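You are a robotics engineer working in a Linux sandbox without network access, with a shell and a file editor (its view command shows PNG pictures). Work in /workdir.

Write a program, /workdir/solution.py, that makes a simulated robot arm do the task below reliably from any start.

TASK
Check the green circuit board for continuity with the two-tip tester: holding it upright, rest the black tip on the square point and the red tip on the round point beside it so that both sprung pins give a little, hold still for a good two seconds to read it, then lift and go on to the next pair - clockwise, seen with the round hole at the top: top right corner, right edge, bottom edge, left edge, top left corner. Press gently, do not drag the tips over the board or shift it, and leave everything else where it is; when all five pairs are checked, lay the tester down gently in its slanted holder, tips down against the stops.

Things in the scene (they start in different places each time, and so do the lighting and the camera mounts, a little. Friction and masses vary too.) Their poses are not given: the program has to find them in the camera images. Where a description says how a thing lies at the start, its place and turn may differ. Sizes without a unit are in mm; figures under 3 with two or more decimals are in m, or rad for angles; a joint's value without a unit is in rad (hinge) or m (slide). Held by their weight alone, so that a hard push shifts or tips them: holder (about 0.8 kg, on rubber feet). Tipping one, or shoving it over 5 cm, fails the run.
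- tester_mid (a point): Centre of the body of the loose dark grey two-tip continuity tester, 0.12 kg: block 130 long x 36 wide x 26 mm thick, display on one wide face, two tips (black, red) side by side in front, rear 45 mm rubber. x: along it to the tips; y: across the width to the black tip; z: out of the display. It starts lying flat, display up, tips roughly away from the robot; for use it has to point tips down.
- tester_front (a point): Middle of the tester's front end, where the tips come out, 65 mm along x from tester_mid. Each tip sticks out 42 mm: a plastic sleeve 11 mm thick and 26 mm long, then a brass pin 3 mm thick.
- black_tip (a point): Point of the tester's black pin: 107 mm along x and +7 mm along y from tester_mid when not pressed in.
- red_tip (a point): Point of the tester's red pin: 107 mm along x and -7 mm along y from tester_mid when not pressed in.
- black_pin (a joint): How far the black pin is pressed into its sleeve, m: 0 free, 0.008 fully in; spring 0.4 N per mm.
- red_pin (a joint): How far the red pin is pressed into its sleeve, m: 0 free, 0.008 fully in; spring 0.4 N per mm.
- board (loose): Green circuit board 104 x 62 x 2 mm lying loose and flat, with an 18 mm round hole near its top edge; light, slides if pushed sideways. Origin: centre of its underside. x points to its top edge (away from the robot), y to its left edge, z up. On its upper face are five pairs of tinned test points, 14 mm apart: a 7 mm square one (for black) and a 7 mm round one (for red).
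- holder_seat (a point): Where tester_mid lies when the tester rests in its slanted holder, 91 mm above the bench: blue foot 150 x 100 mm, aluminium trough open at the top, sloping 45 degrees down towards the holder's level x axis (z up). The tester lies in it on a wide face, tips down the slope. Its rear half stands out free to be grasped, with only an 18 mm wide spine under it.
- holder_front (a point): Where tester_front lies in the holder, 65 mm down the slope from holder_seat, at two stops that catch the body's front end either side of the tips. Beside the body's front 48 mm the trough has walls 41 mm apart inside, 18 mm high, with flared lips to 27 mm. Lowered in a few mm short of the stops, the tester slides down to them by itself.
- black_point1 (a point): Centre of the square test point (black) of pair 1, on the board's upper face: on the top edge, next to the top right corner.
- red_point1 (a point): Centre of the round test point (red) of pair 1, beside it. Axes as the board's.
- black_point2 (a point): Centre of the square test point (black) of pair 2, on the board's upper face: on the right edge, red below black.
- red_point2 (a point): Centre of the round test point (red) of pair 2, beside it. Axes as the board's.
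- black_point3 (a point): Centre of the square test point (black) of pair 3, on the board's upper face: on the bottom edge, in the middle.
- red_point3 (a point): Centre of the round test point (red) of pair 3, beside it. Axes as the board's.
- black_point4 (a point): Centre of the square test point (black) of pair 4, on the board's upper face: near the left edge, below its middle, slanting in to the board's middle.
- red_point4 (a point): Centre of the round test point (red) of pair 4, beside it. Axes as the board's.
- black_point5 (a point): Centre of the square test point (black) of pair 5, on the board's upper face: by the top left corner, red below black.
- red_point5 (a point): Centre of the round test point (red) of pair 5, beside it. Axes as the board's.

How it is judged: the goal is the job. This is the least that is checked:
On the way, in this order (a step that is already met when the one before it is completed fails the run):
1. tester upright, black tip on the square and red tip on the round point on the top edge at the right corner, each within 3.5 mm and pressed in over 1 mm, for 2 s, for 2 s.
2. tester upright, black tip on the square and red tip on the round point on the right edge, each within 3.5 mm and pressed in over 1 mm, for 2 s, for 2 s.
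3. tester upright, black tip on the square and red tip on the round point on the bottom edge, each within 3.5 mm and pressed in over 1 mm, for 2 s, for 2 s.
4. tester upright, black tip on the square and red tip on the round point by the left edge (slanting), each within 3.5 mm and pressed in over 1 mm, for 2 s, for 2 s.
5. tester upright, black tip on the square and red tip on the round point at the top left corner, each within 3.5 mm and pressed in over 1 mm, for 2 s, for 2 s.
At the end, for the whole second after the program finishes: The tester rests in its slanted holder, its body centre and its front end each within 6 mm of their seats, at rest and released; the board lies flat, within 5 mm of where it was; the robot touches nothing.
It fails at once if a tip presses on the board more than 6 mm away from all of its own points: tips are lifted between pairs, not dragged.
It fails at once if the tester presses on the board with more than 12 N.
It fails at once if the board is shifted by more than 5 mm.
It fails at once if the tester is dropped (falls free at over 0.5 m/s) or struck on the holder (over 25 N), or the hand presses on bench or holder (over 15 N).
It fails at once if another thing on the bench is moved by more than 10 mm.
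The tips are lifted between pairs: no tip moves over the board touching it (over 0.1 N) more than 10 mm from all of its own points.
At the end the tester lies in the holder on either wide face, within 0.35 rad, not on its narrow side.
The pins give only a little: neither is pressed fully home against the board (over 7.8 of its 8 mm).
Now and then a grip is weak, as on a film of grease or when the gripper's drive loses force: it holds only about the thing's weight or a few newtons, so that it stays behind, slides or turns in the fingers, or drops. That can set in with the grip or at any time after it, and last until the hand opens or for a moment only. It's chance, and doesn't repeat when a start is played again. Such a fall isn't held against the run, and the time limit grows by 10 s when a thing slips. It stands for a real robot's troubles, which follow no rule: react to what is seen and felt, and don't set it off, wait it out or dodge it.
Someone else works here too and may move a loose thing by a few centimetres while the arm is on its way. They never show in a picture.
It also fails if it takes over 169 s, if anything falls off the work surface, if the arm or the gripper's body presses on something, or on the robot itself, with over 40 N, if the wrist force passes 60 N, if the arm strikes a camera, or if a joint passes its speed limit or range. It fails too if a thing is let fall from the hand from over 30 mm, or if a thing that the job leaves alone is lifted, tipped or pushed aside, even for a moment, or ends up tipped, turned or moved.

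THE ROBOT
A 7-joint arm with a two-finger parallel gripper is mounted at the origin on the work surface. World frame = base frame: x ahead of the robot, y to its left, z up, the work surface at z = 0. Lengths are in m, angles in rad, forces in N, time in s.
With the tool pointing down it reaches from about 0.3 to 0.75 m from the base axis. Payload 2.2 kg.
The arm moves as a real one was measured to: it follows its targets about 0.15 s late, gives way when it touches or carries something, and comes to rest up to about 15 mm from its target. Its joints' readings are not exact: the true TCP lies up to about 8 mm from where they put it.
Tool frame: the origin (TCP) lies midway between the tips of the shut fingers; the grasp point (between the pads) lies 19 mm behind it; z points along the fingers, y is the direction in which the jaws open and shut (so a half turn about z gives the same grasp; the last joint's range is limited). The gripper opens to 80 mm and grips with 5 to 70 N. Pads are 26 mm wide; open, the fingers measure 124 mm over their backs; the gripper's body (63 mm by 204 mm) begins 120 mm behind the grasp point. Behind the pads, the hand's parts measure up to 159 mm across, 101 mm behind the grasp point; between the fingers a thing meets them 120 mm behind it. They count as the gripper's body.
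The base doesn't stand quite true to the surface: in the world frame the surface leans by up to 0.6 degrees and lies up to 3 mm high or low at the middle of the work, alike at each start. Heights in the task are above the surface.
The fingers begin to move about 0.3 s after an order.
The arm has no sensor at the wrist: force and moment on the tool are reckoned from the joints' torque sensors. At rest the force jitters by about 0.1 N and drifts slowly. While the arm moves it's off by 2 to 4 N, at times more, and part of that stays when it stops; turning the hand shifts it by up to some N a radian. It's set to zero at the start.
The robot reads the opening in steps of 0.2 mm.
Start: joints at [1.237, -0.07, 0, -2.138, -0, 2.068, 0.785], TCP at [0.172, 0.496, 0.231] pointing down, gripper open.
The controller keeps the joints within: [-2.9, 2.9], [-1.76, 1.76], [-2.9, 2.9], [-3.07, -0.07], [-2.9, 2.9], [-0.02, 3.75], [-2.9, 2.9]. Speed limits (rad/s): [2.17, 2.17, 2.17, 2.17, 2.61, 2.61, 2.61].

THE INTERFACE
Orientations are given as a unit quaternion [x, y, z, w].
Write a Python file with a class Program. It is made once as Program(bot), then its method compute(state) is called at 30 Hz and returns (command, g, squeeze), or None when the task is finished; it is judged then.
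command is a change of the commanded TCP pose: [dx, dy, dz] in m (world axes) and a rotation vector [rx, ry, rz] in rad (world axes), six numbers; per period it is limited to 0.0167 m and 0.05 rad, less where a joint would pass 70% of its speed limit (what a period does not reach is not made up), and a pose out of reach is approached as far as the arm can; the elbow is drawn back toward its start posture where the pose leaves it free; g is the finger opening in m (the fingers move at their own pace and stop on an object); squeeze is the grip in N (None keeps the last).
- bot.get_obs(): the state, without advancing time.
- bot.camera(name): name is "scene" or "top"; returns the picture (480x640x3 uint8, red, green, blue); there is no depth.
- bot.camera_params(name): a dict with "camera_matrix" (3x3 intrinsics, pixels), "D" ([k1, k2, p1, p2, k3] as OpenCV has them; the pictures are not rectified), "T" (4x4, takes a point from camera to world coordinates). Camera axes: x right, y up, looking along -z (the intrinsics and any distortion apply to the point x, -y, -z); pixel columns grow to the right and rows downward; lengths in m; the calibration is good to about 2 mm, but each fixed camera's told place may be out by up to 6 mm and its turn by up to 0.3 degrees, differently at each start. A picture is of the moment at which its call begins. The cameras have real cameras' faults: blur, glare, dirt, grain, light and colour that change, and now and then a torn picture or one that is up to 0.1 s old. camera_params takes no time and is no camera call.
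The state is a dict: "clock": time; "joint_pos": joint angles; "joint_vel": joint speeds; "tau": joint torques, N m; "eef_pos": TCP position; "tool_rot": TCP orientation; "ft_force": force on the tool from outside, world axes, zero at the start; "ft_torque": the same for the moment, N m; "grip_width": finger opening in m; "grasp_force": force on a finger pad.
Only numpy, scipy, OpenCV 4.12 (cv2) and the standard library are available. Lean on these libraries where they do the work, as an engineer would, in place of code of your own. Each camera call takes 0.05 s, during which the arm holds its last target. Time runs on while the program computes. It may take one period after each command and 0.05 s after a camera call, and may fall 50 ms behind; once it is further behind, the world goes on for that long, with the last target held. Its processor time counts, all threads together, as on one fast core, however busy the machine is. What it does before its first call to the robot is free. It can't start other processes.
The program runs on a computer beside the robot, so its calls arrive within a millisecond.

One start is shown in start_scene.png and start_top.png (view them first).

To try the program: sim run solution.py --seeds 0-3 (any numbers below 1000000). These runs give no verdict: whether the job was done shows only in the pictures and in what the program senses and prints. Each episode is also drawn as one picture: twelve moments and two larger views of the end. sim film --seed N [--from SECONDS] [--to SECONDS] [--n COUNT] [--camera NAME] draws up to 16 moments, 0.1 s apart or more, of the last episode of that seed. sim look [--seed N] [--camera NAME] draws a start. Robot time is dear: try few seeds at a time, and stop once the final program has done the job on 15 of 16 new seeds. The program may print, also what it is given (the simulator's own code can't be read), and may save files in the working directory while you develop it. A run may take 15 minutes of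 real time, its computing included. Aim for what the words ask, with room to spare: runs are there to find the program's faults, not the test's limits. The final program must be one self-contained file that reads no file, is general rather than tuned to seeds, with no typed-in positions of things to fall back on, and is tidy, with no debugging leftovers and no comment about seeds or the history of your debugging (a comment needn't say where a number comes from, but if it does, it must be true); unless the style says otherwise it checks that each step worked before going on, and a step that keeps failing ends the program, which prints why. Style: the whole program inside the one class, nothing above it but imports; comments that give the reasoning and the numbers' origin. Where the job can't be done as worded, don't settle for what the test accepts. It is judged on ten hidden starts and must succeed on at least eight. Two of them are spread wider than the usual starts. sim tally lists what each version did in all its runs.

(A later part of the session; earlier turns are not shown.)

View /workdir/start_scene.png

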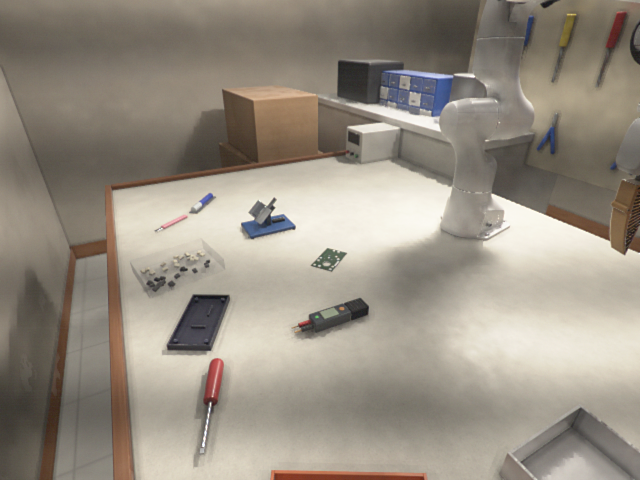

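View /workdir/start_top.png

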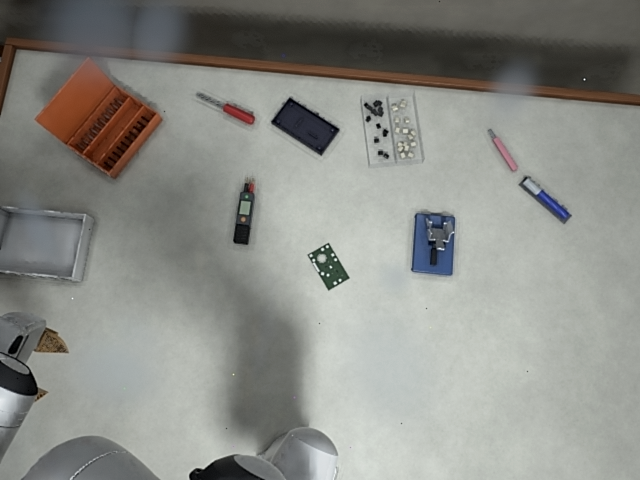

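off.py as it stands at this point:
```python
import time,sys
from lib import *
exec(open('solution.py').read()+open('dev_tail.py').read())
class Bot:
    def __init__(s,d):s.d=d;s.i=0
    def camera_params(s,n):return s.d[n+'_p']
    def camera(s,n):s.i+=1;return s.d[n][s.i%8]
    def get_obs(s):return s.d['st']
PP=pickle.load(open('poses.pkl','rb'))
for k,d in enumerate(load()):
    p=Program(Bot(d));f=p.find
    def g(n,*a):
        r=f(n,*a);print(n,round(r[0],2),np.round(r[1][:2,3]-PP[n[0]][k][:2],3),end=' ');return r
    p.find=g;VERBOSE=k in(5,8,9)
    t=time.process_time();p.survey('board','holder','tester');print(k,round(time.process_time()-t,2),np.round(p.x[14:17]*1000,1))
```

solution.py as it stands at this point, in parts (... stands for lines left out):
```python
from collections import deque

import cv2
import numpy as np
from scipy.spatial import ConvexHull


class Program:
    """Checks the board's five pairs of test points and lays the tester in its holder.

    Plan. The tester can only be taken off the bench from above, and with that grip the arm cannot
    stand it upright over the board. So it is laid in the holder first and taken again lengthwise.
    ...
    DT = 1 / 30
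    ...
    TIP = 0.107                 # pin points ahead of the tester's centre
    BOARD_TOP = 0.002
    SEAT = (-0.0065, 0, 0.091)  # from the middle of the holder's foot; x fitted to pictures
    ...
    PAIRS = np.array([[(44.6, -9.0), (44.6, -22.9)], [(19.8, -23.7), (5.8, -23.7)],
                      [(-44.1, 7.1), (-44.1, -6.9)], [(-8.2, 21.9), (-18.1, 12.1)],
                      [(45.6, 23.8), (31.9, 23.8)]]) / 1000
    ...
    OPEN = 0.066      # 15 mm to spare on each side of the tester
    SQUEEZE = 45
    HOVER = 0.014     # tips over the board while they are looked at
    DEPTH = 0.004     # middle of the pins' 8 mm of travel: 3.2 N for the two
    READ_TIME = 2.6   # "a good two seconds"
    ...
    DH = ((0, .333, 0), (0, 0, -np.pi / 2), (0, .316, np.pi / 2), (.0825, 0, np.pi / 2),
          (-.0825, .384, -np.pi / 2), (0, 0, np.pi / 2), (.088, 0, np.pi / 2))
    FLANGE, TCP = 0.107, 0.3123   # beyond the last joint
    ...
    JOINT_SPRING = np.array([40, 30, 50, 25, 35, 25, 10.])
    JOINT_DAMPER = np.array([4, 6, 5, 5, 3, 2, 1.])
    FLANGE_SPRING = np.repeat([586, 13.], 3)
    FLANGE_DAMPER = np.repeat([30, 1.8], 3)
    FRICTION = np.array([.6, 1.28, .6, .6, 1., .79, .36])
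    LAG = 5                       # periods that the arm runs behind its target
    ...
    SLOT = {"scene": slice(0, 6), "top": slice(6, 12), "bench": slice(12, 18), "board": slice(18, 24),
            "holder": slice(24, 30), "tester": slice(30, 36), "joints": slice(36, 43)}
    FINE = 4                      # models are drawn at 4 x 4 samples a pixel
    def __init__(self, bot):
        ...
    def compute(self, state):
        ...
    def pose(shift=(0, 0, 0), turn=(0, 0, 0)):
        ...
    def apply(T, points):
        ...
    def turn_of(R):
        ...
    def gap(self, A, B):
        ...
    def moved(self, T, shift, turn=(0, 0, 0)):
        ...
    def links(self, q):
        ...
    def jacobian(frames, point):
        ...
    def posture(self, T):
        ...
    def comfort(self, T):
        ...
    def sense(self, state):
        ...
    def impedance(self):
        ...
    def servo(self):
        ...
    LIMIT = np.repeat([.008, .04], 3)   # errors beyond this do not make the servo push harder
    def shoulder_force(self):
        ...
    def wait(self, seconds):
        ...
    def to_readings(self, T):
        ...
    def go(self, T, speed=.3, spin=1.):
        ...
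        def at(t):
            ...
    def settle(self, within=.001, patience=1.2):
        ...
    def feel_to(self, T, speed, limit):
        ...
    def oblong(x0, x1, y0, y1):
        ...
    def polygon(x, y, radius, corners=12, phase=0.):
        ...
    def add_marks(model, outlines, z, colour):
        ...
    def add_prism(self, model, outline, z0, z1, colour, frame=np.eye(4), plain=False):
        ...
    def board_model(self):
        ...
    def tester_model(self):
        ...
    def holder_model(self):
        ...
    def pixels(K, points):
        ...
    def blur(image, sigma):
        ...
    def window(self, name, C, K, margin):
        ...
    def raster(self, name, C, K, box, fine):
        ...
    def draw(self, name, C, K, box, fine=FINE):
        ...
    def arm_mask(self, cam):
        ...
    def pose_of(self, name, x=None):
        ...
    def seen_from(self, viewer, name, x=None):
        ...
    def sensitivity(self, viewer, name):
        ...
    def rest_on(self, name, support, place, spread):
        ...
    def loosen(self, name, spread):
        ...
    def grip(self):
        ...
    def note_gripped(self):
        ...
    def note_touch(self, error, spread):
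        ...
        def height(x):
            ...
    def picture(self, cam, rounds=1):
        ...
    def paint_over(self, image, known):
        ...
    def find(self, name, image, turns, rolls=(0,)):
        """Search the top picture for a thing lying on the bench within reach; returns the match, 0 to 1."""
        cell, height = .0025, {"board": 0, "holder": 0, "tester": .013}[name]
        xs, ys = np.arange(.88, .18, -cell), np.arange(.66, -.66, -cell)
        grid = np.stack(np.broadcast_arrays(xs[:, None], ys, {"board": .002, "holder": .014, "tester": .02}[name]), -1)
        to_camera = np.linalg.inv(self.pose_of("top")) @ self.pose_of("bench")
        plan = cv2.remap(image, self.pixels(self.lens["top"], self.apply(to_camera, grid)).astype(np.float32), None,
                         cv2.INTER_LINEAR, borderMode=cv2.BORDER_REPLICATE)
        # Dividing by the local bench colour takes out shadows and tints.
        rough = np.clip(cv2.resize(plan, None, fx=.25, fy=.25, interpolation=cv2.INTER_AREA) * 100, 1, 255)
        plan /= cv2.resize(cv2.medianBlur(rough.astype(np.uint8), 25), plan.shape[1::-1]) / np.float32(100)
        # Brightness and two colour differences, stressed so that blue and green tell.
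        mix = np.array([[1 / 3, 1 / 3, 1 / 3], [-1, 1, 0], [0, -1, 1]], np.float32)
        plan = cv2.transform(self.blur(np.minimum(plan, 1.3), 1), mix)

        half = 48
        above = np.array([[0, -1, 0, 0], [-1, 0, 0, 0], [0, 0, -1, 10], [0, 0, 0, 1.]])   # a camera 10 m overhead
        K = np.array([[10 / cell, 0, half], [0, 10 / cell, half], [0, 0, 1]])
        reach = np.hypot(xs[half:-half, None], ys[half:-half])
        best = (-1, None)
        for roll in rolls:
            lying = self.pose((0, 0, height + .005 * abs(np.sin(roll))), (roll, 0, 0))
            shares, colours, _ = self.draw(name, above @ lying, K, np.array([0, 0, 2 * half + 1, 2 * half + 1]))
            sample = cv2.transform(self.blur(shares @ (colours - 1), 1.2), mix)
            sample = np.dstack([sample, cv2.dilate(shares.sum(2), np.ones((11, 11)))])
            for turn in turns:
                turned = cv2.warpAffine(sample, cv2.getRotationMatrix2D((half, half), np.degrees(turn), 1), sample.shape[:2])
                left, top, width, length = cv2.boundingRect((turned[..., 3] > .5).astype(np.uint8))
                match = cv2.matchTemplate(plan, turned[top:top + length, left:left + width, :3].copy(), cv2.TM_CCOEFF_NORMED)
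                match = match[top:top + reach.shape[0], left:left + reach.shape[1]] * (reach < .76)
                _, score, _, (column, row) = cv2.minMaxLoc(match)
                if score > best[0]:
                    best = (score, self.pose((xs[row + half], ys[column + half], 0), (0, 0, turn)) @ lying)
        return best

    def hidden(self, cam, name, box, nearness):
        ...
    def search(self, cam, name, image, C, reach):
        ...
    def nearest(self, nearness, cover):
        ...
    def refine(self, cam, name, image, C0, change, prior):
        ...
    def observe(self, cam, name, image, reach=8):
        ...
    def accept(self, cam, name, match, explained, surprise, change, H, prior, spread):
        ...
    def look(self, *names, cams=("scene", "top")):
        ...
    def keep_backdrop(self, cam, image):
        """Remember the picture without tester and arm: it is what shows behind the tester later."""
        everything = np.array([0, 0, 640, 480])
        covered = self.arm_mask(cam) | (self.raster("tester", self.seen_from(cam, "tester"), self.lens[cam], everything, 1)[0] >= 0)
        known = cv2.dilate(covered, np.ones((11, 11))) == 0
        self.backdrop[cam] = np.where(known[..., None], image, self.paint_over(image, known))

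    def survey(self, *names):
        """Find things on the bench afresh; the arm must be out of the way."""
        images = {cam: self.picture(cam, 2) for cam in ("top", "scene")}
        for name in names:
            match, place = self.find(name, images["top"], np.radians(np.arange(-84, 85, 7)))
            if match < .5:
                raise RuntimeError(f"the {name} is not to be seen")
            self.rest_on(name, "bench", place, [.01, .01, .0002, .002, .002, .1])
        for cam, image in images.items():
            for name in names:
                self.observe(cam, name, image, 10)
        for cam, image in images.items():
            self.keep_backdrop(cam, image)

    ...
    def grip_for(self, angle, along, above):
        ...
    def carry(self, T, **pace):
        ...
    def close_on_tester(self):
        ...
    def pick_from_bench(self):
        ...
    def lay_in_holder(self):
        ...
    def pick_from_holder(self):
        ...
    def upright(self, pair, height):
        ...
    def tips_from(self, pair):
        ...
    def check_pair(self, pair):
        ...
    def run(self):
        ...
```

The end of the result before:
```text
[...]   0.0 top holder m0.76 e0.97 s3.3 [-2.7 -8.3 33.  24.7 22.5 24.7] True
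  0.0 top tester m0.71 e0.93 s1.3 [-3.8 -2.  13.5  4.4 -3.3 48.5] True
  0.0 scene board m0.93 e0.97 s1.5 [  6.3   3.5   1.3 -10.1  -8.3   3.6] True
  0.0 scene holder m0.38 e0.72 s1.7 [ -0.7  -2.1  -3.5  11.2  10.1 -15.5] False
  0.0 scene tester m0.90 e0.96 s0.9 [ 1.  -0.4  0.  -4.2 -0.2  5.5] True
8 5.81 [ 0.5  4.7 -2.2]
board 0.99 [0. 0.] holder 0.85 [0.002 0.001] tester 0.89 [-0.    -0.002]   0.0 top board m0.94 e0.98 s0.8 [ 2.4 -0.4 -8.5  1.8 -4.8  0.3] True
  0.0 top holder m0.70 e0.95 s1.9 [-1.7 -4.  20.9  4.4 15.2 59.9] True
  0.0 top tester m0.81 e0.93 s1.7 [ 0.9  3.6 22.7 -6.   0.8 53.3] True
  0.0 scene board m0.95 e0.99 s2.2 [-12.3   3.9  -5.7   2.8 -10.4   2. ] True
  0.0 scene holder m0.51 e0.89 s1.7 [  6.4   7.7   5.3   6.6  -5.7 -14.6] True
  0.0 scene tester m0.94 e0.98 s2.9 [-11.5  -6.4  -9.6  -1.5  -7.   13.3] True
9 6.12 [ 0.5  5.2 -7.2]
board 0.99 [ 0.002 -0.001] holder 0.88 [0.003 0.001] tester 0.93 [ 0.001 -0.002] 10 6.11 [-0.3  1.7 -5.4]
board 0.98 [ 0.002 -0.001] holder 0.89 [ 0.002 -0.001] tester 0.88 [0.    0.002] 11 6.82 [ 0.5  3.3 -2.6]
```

```bash
cd /workdir; export OMP_NUM_THREADS=1 OPENBLAS_NUM_THREADS=1; sed 's/enumerate(load())/enumerate(load()[:2])/' off.py > off2.py; python3 -m cProfile -s cumtime off2.py | head -50 | cut -c1-150
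```

```text
board 0.98 [0.002 0.001] holder 0.91 [ 0.002 -0.001] tester 0.84 [0.001 0.002] 0 7.14 [ 1.5  4.2 -1.3]
board 0.98 [0.001 0.001] holder 0.91 [ 0.003 -0.002] tester 0.94 [0.    0.001] 1 7.36 [ 0.2  3.9 -2.6]
         716629 function calls (701328 primitive calls) in 19.034 seconds

   Ordered by: cumulative time

   ncalls  tottime  percall  cumtime  percall filename:lineno(function)
    379/1    0.024    0.000   19.035   19.035 {built-in method builtins.exec}
        1    0.010    0.010   19.035   19.035 off2.py:1(<module>)
        2    0.000    0.000   14.525    7.263 <string>:659(survey)
        6    0.004    0.001   11.389    1.898 off2.py:12(g)
        6    0.105    0.017   11.380    1.897 <string>:501(find)
      162   11.326    0.070   11.326    0.070 {matchTemplate}
        1    0.001    0.001    3.762    3.762 lib.py:3(load)
       13    3.759    0.289    3.759    0.289 {built-in method _pickle.load}
    28/22    0.000    0.000    3.075    0.140 <string>:819(g)
       56    0.005    0.000    2.056    0.037 __init__.py:1(<module>)
       12    0.003    0.000    1.933    0.161 <string>:619(observe)
       12    0.209    0.017    1.297    0.108 <string>:566(refine)
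       88    0.386    0.004    1.157    0.013 <string>:494(paint_over)
        4    0.022    0.006    1.141    0.285 <string>:652(keep_backdrop)
      102    0.101    0.001    0.704    0.007 <string>:391(draw)
      166    0.463    0.003    0.702    0.004 <string>:366(raster)
    471/1    0.004    0.000    0.701    0.701 <frozen importlib._bootstrap>:1349(_find_and_load)
    470/1    0.003    0.000    0.701    0.701 <frozen importlib._bootstrap>:1304(_find_and_load_unlocked)
    449/1    0.003    0.000    0.700    0.700 <frozen importlib._bootstrap>:911(_load_unlocked)
    364/1    0.002    0.000    0.700    0.700 <frozen importlib._bootstrap_external>:1017(exec_module)
   1106/3    0.009    0.000    0.700    0.233 <frozen importlib._bootstrap>:480(_call_with_frames_removed)
        1    0.000    0.000    0.700    0.700 lib.py:1(<module>)
    454/6    0.001    0.000    0.646    0.108 {built-in method builtins.__import__}
      644    0.001    0.000    0.598    0.001 <string>:356(blur)
      644    0.597    0.001    0.597    0.001 {GaussianBlur}
       12    0.004    0.000    0.476    0.040 <string>:546(search)
  352/100    0.002    0.000    0.429    0.004 <frozen importlib._bootstrap>:1398(_handle_fromlist)
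    64/26    0.000    0.000    0.410    0.016 <frozen importlib._bootstrap_external>:1323(exec_module)
    64/26    0.017    0.000    0.410    0.016 {built-in method _imp.exec_dynamic}
       36    0.003    0.000    0.288    0.008 <string>:536(hidden)
        1    0.000    0.000    0.262    0.262 _kdtree.py:1(<module>)
        2    0.000    0.000    0.238    0.119 _base.py:1(<module>)
        1    0.000    0.000    0.231    0.231 _sputils.py:1(<module>)
        1    0.000    0.000    0.230    0.230 _util.py:1(<module>)
        1    0.000    0.000    0.227    0.227 _array_api.py:1(<module>)
      190    0.190    0.001    0.193    0.001 _shape_base_impl.py:676(dstack)
6724/6099    0.004    0.000    0.192    0.000 {built-in method builtins.hasattr}
       10    0.000    0.000    0.188    0.019 __init__.py:707(__getattr__)
      364    0.006    0.000    0.157    0.000 <frozen importlib._bootstrap_external>:1090(get_code)
      604    0.004    0.000    0.148    0.000 <string>:439(seen_from)
       12    0.006    0.000    0.148    0.012 <string>:442(sensitivity)
     3307    0.022    0.000    0.133    0.000 <string>:105(pose)
1868/1264    0.018    0.000    0.127    0.000 <string>:425(pose_of)
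```

```bash
cd /workdir; python3 - <<'E'
s=open('solution.py').read()
s=s.replace("from scipy.spatial import ConvexHull\n","")
s=s.replace("cell, height = .0025,","cell, height = .0045,").replace("np.arange(.88, .18, -cell), np.arange(.66, -.66, -cell)","np.arange(.88, .14, -cell), np.arange(.68, -.68, -cell)")
s=s.replace("plan = cv2.remap(image, self","plan = cv2.remap(self.blur(image, .8), self").replace("fx=.25, fy=.25","fx=.5, fy=.5").replace("np.uint8), 25), plan","np.uint8), 29), plan")
s=s.replace("cv2.transform(self.blur(np.minimum(plan, 1.3), 1), mix)","cv2.transform(np.minimum(plan, 1.3), mix)").replace("half = 48","half = 28").replace("(colours - 1), 1.2)","(colours - 1), .5)").replace("np.ones((11, 11)))])","np.ones((7, 7)))])")
a=s.index("        everything = np.array");b=s.index("    def survey")
s=s[:a]+'''        backdrop = np.where(self.arm_mask(cam)[..., None], np.float32(1), image)
        C = self.seen_from(cam, "tester")
        box = self.window("tester", C, self.lens[cam], 14)
        part = backdrop[box[1]:box[3], box[0]:box[2]]
        known = cv2.dilate(self.raster("tester", C, self.lens[cam], box, 1)[1], np.ones((13, 13))) == 0
        part[~known] = self.paint_over(part, known)[~known]
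        self.backdrop[cam] = backdrop

'''+s[b:]
open('solution.py','w').write(s)
E
export OMP_NUM_THREADS=1 OPENBLAS_NUM_THREADS=1; python3 off.py | grep -v "^  0.0 s"; cat > run.sh <<'E'
cat solution.py dev_tail.py > dev.py; sim run dev.py --seeds $1
E
sh run.sh 3
```

```text
board 0.97 [ 0.001 -0.001] holder 0.91 [ 0.001 -0.001] tester 0.82 [ 0.001 -0.   ] 0 3.81 [ 1.5  4.2 -1.4]
board 0.96 [ 0.001 -0.001] holder 0.91 [ 0.003 -0.002] tester 0.93 [ 0.001 -0.   ] 1 3.03 [ 0.2  3.8 -2.8]
board 0.95 [ 0.002 -0.001] holder 0.89 [ 0.001 -0.001] tester 0.75 [-0.001 -0.001] 2 3.05 [ 0.9  0.  -2.6]
board 0.96 [-0.    -0.001] holder 0.85 [ 0.002 -0.002] tester 0.92 [0.001 0.002] 3 2.64 [ 0.8  3.  -6.2]
board 0.96 [-0.002 -0.001] holder 0.86 [ 0.    -0.001] tester 0.81 [-0.001 -0.002] 4 3.1 [0.3 4.7 0.3]
board 0.97 [0. 0.] holder 0.83 [ 0.003 -0.001] tester 0.9 [ 0.002 -0.003]   0.0 top board m0.90 e0.99 s0.6 [ 1.   0.8 -2.2 -2.5 -0.6 52.9] True
  0.0 top holder m0.75 e0.97 s2.4 [ -7.2  -0.5  20.8   6.8  22.4 -87.2] True
  0.0 top tester m0.81 e0.96 s1.0 [ -3.9   2.4   9.8  -5.4  -1.9 -45.7] True
5 3.22 [0.5 2.6 1.9]
board 0.94 [-0.001  0.   ] holder 0.9 [0.002 0.   ] tester 0.93 [0.    0.001] 6 3.23 [ 0.1  2.  -1.9]
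board 0.95 [ 0.002 -0.001] holder 0.9 [ 0.001 -0.003] tester 0.87 [-0.001  0.001] 7 3.57 [ 0.7  1.3 -5.1]
board 0.96 [-0.001  0.002] holder 0.85 [-0.001 -0.002] tester 0.78 [ 0.002 -0.002]   0.0 top board m0.89 e0.99 s0.6 [ 0.9 -1.   1.4  1.  -2.8 51.8] True
  0.0 top holder m0.76 e0.97 s3.3 [-2.4 -5.6 33.6 25.4 23.  24.7] True
  0.0 top tester m0.71 e0.93 s1.5 [-5.  -4.6 15.9  4.3 -2.8 48.1] True
8 3.34 [ 0.5  4.7 -2. ]
board 0.98 [0.002 0.001] holder 0.86 [ 0.002 -0.   ] tester 0.88 [ 0.001 -0.   ]   0.0 top board m0.94 e0.98 s0.8 [ 0.6 -0.4 -8.4  1.8 -4.6  0.3] True
  0.0 top holder m0.71 e0.95 s1.7 [-2.  -2.1 18.4 -0.8 14.2 62.1] True
  0.0 top tester m0.79 e0.93 s1.7 [-1.2  3.2 22.6 -6.3  0.9 52.1] True
9 3.16 [ 0.5  4.9 -7.2]
board 0.99 [0.002 0.   ] holder 0.88 [0.005 0.001] tester 0.92 [-0.    -0.001] 10 3.3 [-0.3  1.9 -5.6]
board 0.96 [0.002 0.002] holder 0.89 [ 0.003 -0.002] tester 0.85 [0.001 0.004] 11 3.52 [ 0.5  3.6 -2.7]
seed 3: stopped at 91.42 s: the program stopped with an error, or used up its computing time (91.42 s, 4.91 s of it while the program computed)
  peaks (forces smoothed over 0.04 s; joint_speed as a share of its limit): {'wrist_N': 29.1, 'joint_speed': 0.52}; upsets: ['tester was moved 25 mm at 3.9 s']
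  printed:
    Traceback (most recent call last):
      File "/workdir/dev.py", line 807, in compute
        if r is None or len(s.log)%300==0 and False: s.save()
                                                     ~~~~~~^^
      File "/workdir/dev.py", line 811, in save
        pickle.dump(dict(ev=s.ev,log=s.log,lens=s.lens,mount=s.mount,x=s.x,recs=s.recs),open('d/r%03d.pkl'%k,'wb'))
        ~~~~~~~~~~~^^^^^^^^^^^^^^^^^^^^^^^^^^^^^^^^^^^^^^^^^^^^^^^^^^^^^^^^^^^^^^^^^^^^^^^^^^^^^^^^^^^^^^^^^^^^^^^^
    OSError: [Errno 27] File too large
      0.8 top board m0.86 e0.99 s0.6 [ -2.3   1.2   5.3   0.4   1.2 -45.1] True
      0.8 top holder m0.75 e0.96 s2.9 [ -4.    8.   43.3  -7.9  -1.3 -45.2] True
      0.8 top tester m0.68 e0.93 s1.8 [ 0.9 -4.1 23.8 -4.6  0.9 63.5] True
      0.8 scene board m0.92 e0.99 s1.3 [-0.8  3.2 -2.6 10.8 -4.7 -0.4] True
      0.8 scene holder m0.80 e0.97 s2.6 [ 3.5 -0.5 -1.6  2.5  1.3 -4.5] True
      0.8 scene tester m0.95 e0.99 s2.9 [-2.   0.9 -5.  -5.9 -5.1 11.8] True
      0.8 pick_from_bench w80.5 f0
      5.8 scene tester m0.69 e0.72 s15.6 [62.4 70.2 81.3 -4.7  0.8  8.4] False
      6.1 top tester m0.77 e0.74 s5.3 [  0.6   6.  -12.2  -3.4  -7.2  36.2] True
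      7.1   felt True
      9.9 scene tester m0.38 e-0.37 s6.1 [-29.1 -49.9 -34.4 -16.8  -1.8   0. ] False
     10.1 top tester m0.73 e0.84 s5.4 [ -2.   -1.6 -41.2 -13.   29.7 -12.7] True
     10.1 lay_in_holder w0.5 f0
     15.3 scene tester m0.28 e0.38 s8.6 [-15.8 -29.3  11.8 -13.2  50.1  -5.9] False
     16.8 scene tester m0.43 e-1.20 s6.2 [24.9 10.3 13.2  1.1 51.6 22.8] False
     18.5   felt False
     20.0 pick_from_holder w65.9 f0
     22.9 scene tester m0.39 e0.16 s3.4 [  1.5 -16.6 -17.4  -3.   36.1  25.7] False
     23.1 top tester m0.59 e-13.54 s6.4 [ 20.   -3.1 -27.2  -6.7  17.2  45.9] False
     28.4 scene tester m0.13 e-0.48 s6.1 [  2.1  13.9 -14.2   1.3  42.2  19.9] False
     28.6 top tester m0.59 e-4.27 s6.5 [ 43.9  -9.2 -44.   -0.8 128.8   0.4] False
     31.5 scene tester m0.13 e-0.21 s7.9 [-24.9 -19.8 -23.5  -1.3   2.9  18. ] False
     31.7 top tester m0.62 e-35.47 s3.2 [ 25.6   1.3 -27.4  -4.8  25.1  -5.6] False
     35.5 scene tester m0.45 e0.86 s10.5 [-25.2  -3.6 -17.9 -19.9  75.2 -20.7] False
     35.7 check_pair 0 w0.5 f0
     38.5 scene board m0.96 e0.99 s0.9 [-0.8 -1.4 -0.9  5.5 -0.7 -0.8] True
     38.5 scene tester m0.31 e-2.28 s7.1 [ -5.2 -20.6 -27.7  -7.   38.3  -4. ] False
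     44.3 scene tester m0.21 e-0.27 s8.9 [ -6.1 -33.  -30.1  -9.8  67.7  -4.6] False
     45.0 check_pair 1 w0.5 f0
     47.8 scene board m0.96 e0.99 s0.6 [-0.6 -1.3 -0.9  4.  -0.5 -0.8] True
     47.8 scene tester m0.30 e0.49 s12.3 [  43.9  -59.5   90.4  -20.  -101.2  -47.8] False
     53.5 scene tester m0.23 e-0.04 s9.4 [  39.9  -48.7   71.9  -14.9 -108.7  -32.7] False
     54.4 check_pair 2 w0.5 f0
     57.0 scene board m0.96 e0.99 s0.5 [-0.6 -1.3 -0.9  3.9 -0.4 -0.5] True
     57.0 scene tester m0.30 e0.84 s8.8 [-10.5 -26.6 -28.2  -9.  102.7  -2.7] False
     62.8 scene tester m0.22 e0.39 s8.6 [  3.9 -48.2 -23.5  -6.2 139.8  -1.7] False
     63.6 check_pair 3 w0.5 f0
     65.3 scene board m0.96 e0.99 s0.5 [-0.6 -1.3 -0.9  3.2  0.4  0.2] True
     65.3 scene tester m0.18 e-0.74 s3.4 [ 13.4 -28.5   2.1  -6.4  41.1 -13.2] False
     71.1 scene tester m0.32 e-0.28 s3.3 [  8.8 -19.2  -5.6  -6.9   7.5 -11. ] False
     71.9 check_pair 4 w0.5 f0
     73.6 scene board m0.96 e0.99 s0.6 [-0.8 -1.7 -1.3  3.7  0.2 -0.6] True
     73.6 scene tester m0.09 e-7.65 s4.6 [ 16.2  -4.3  41.9   6.1 -69.4  12.7] False
     79.4 scene tester m0.14 e-1.38 s5.3 [ 20.2 -26.8  27.4 -11.  -56.2 -28.3] False
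     80.2 lay_in_holder w0.5 f0
     86.0 scene tester m0.18 e-2.78 s8.6 [ -4.1  12.4 -30.    0.6  -7.3  28.6] False
     86.2 top tester m0.57 e-10.77 s4.3 [ 20.3 -13.4 -23.4   4.6  83.9 -12.7] False
     87.5 scene tester m0.46 e-1.74 s5.4 [-15.8 -27.8 -27.8  -2.6  69.9   7.7] False
     87.7 top tester m0.56 e0.15 s2.9 [11.4  6.1 -9.4 -0.2 75.7 13.6] False
     89.3   felt False
     91.2 scene tester m0.38 e0.48 s2.9 [  1.  -13.2 -14.6  -1.1  31.2  19.2] False
     91.4 top tester m0.60 e-0.90 s2.2 [-4.9 -0.3  0.1  0.6  2.1 30.1] False
    saved r000
seed 3 drawn, picture: /workdir/pics/film_15_3.png
1 run
```

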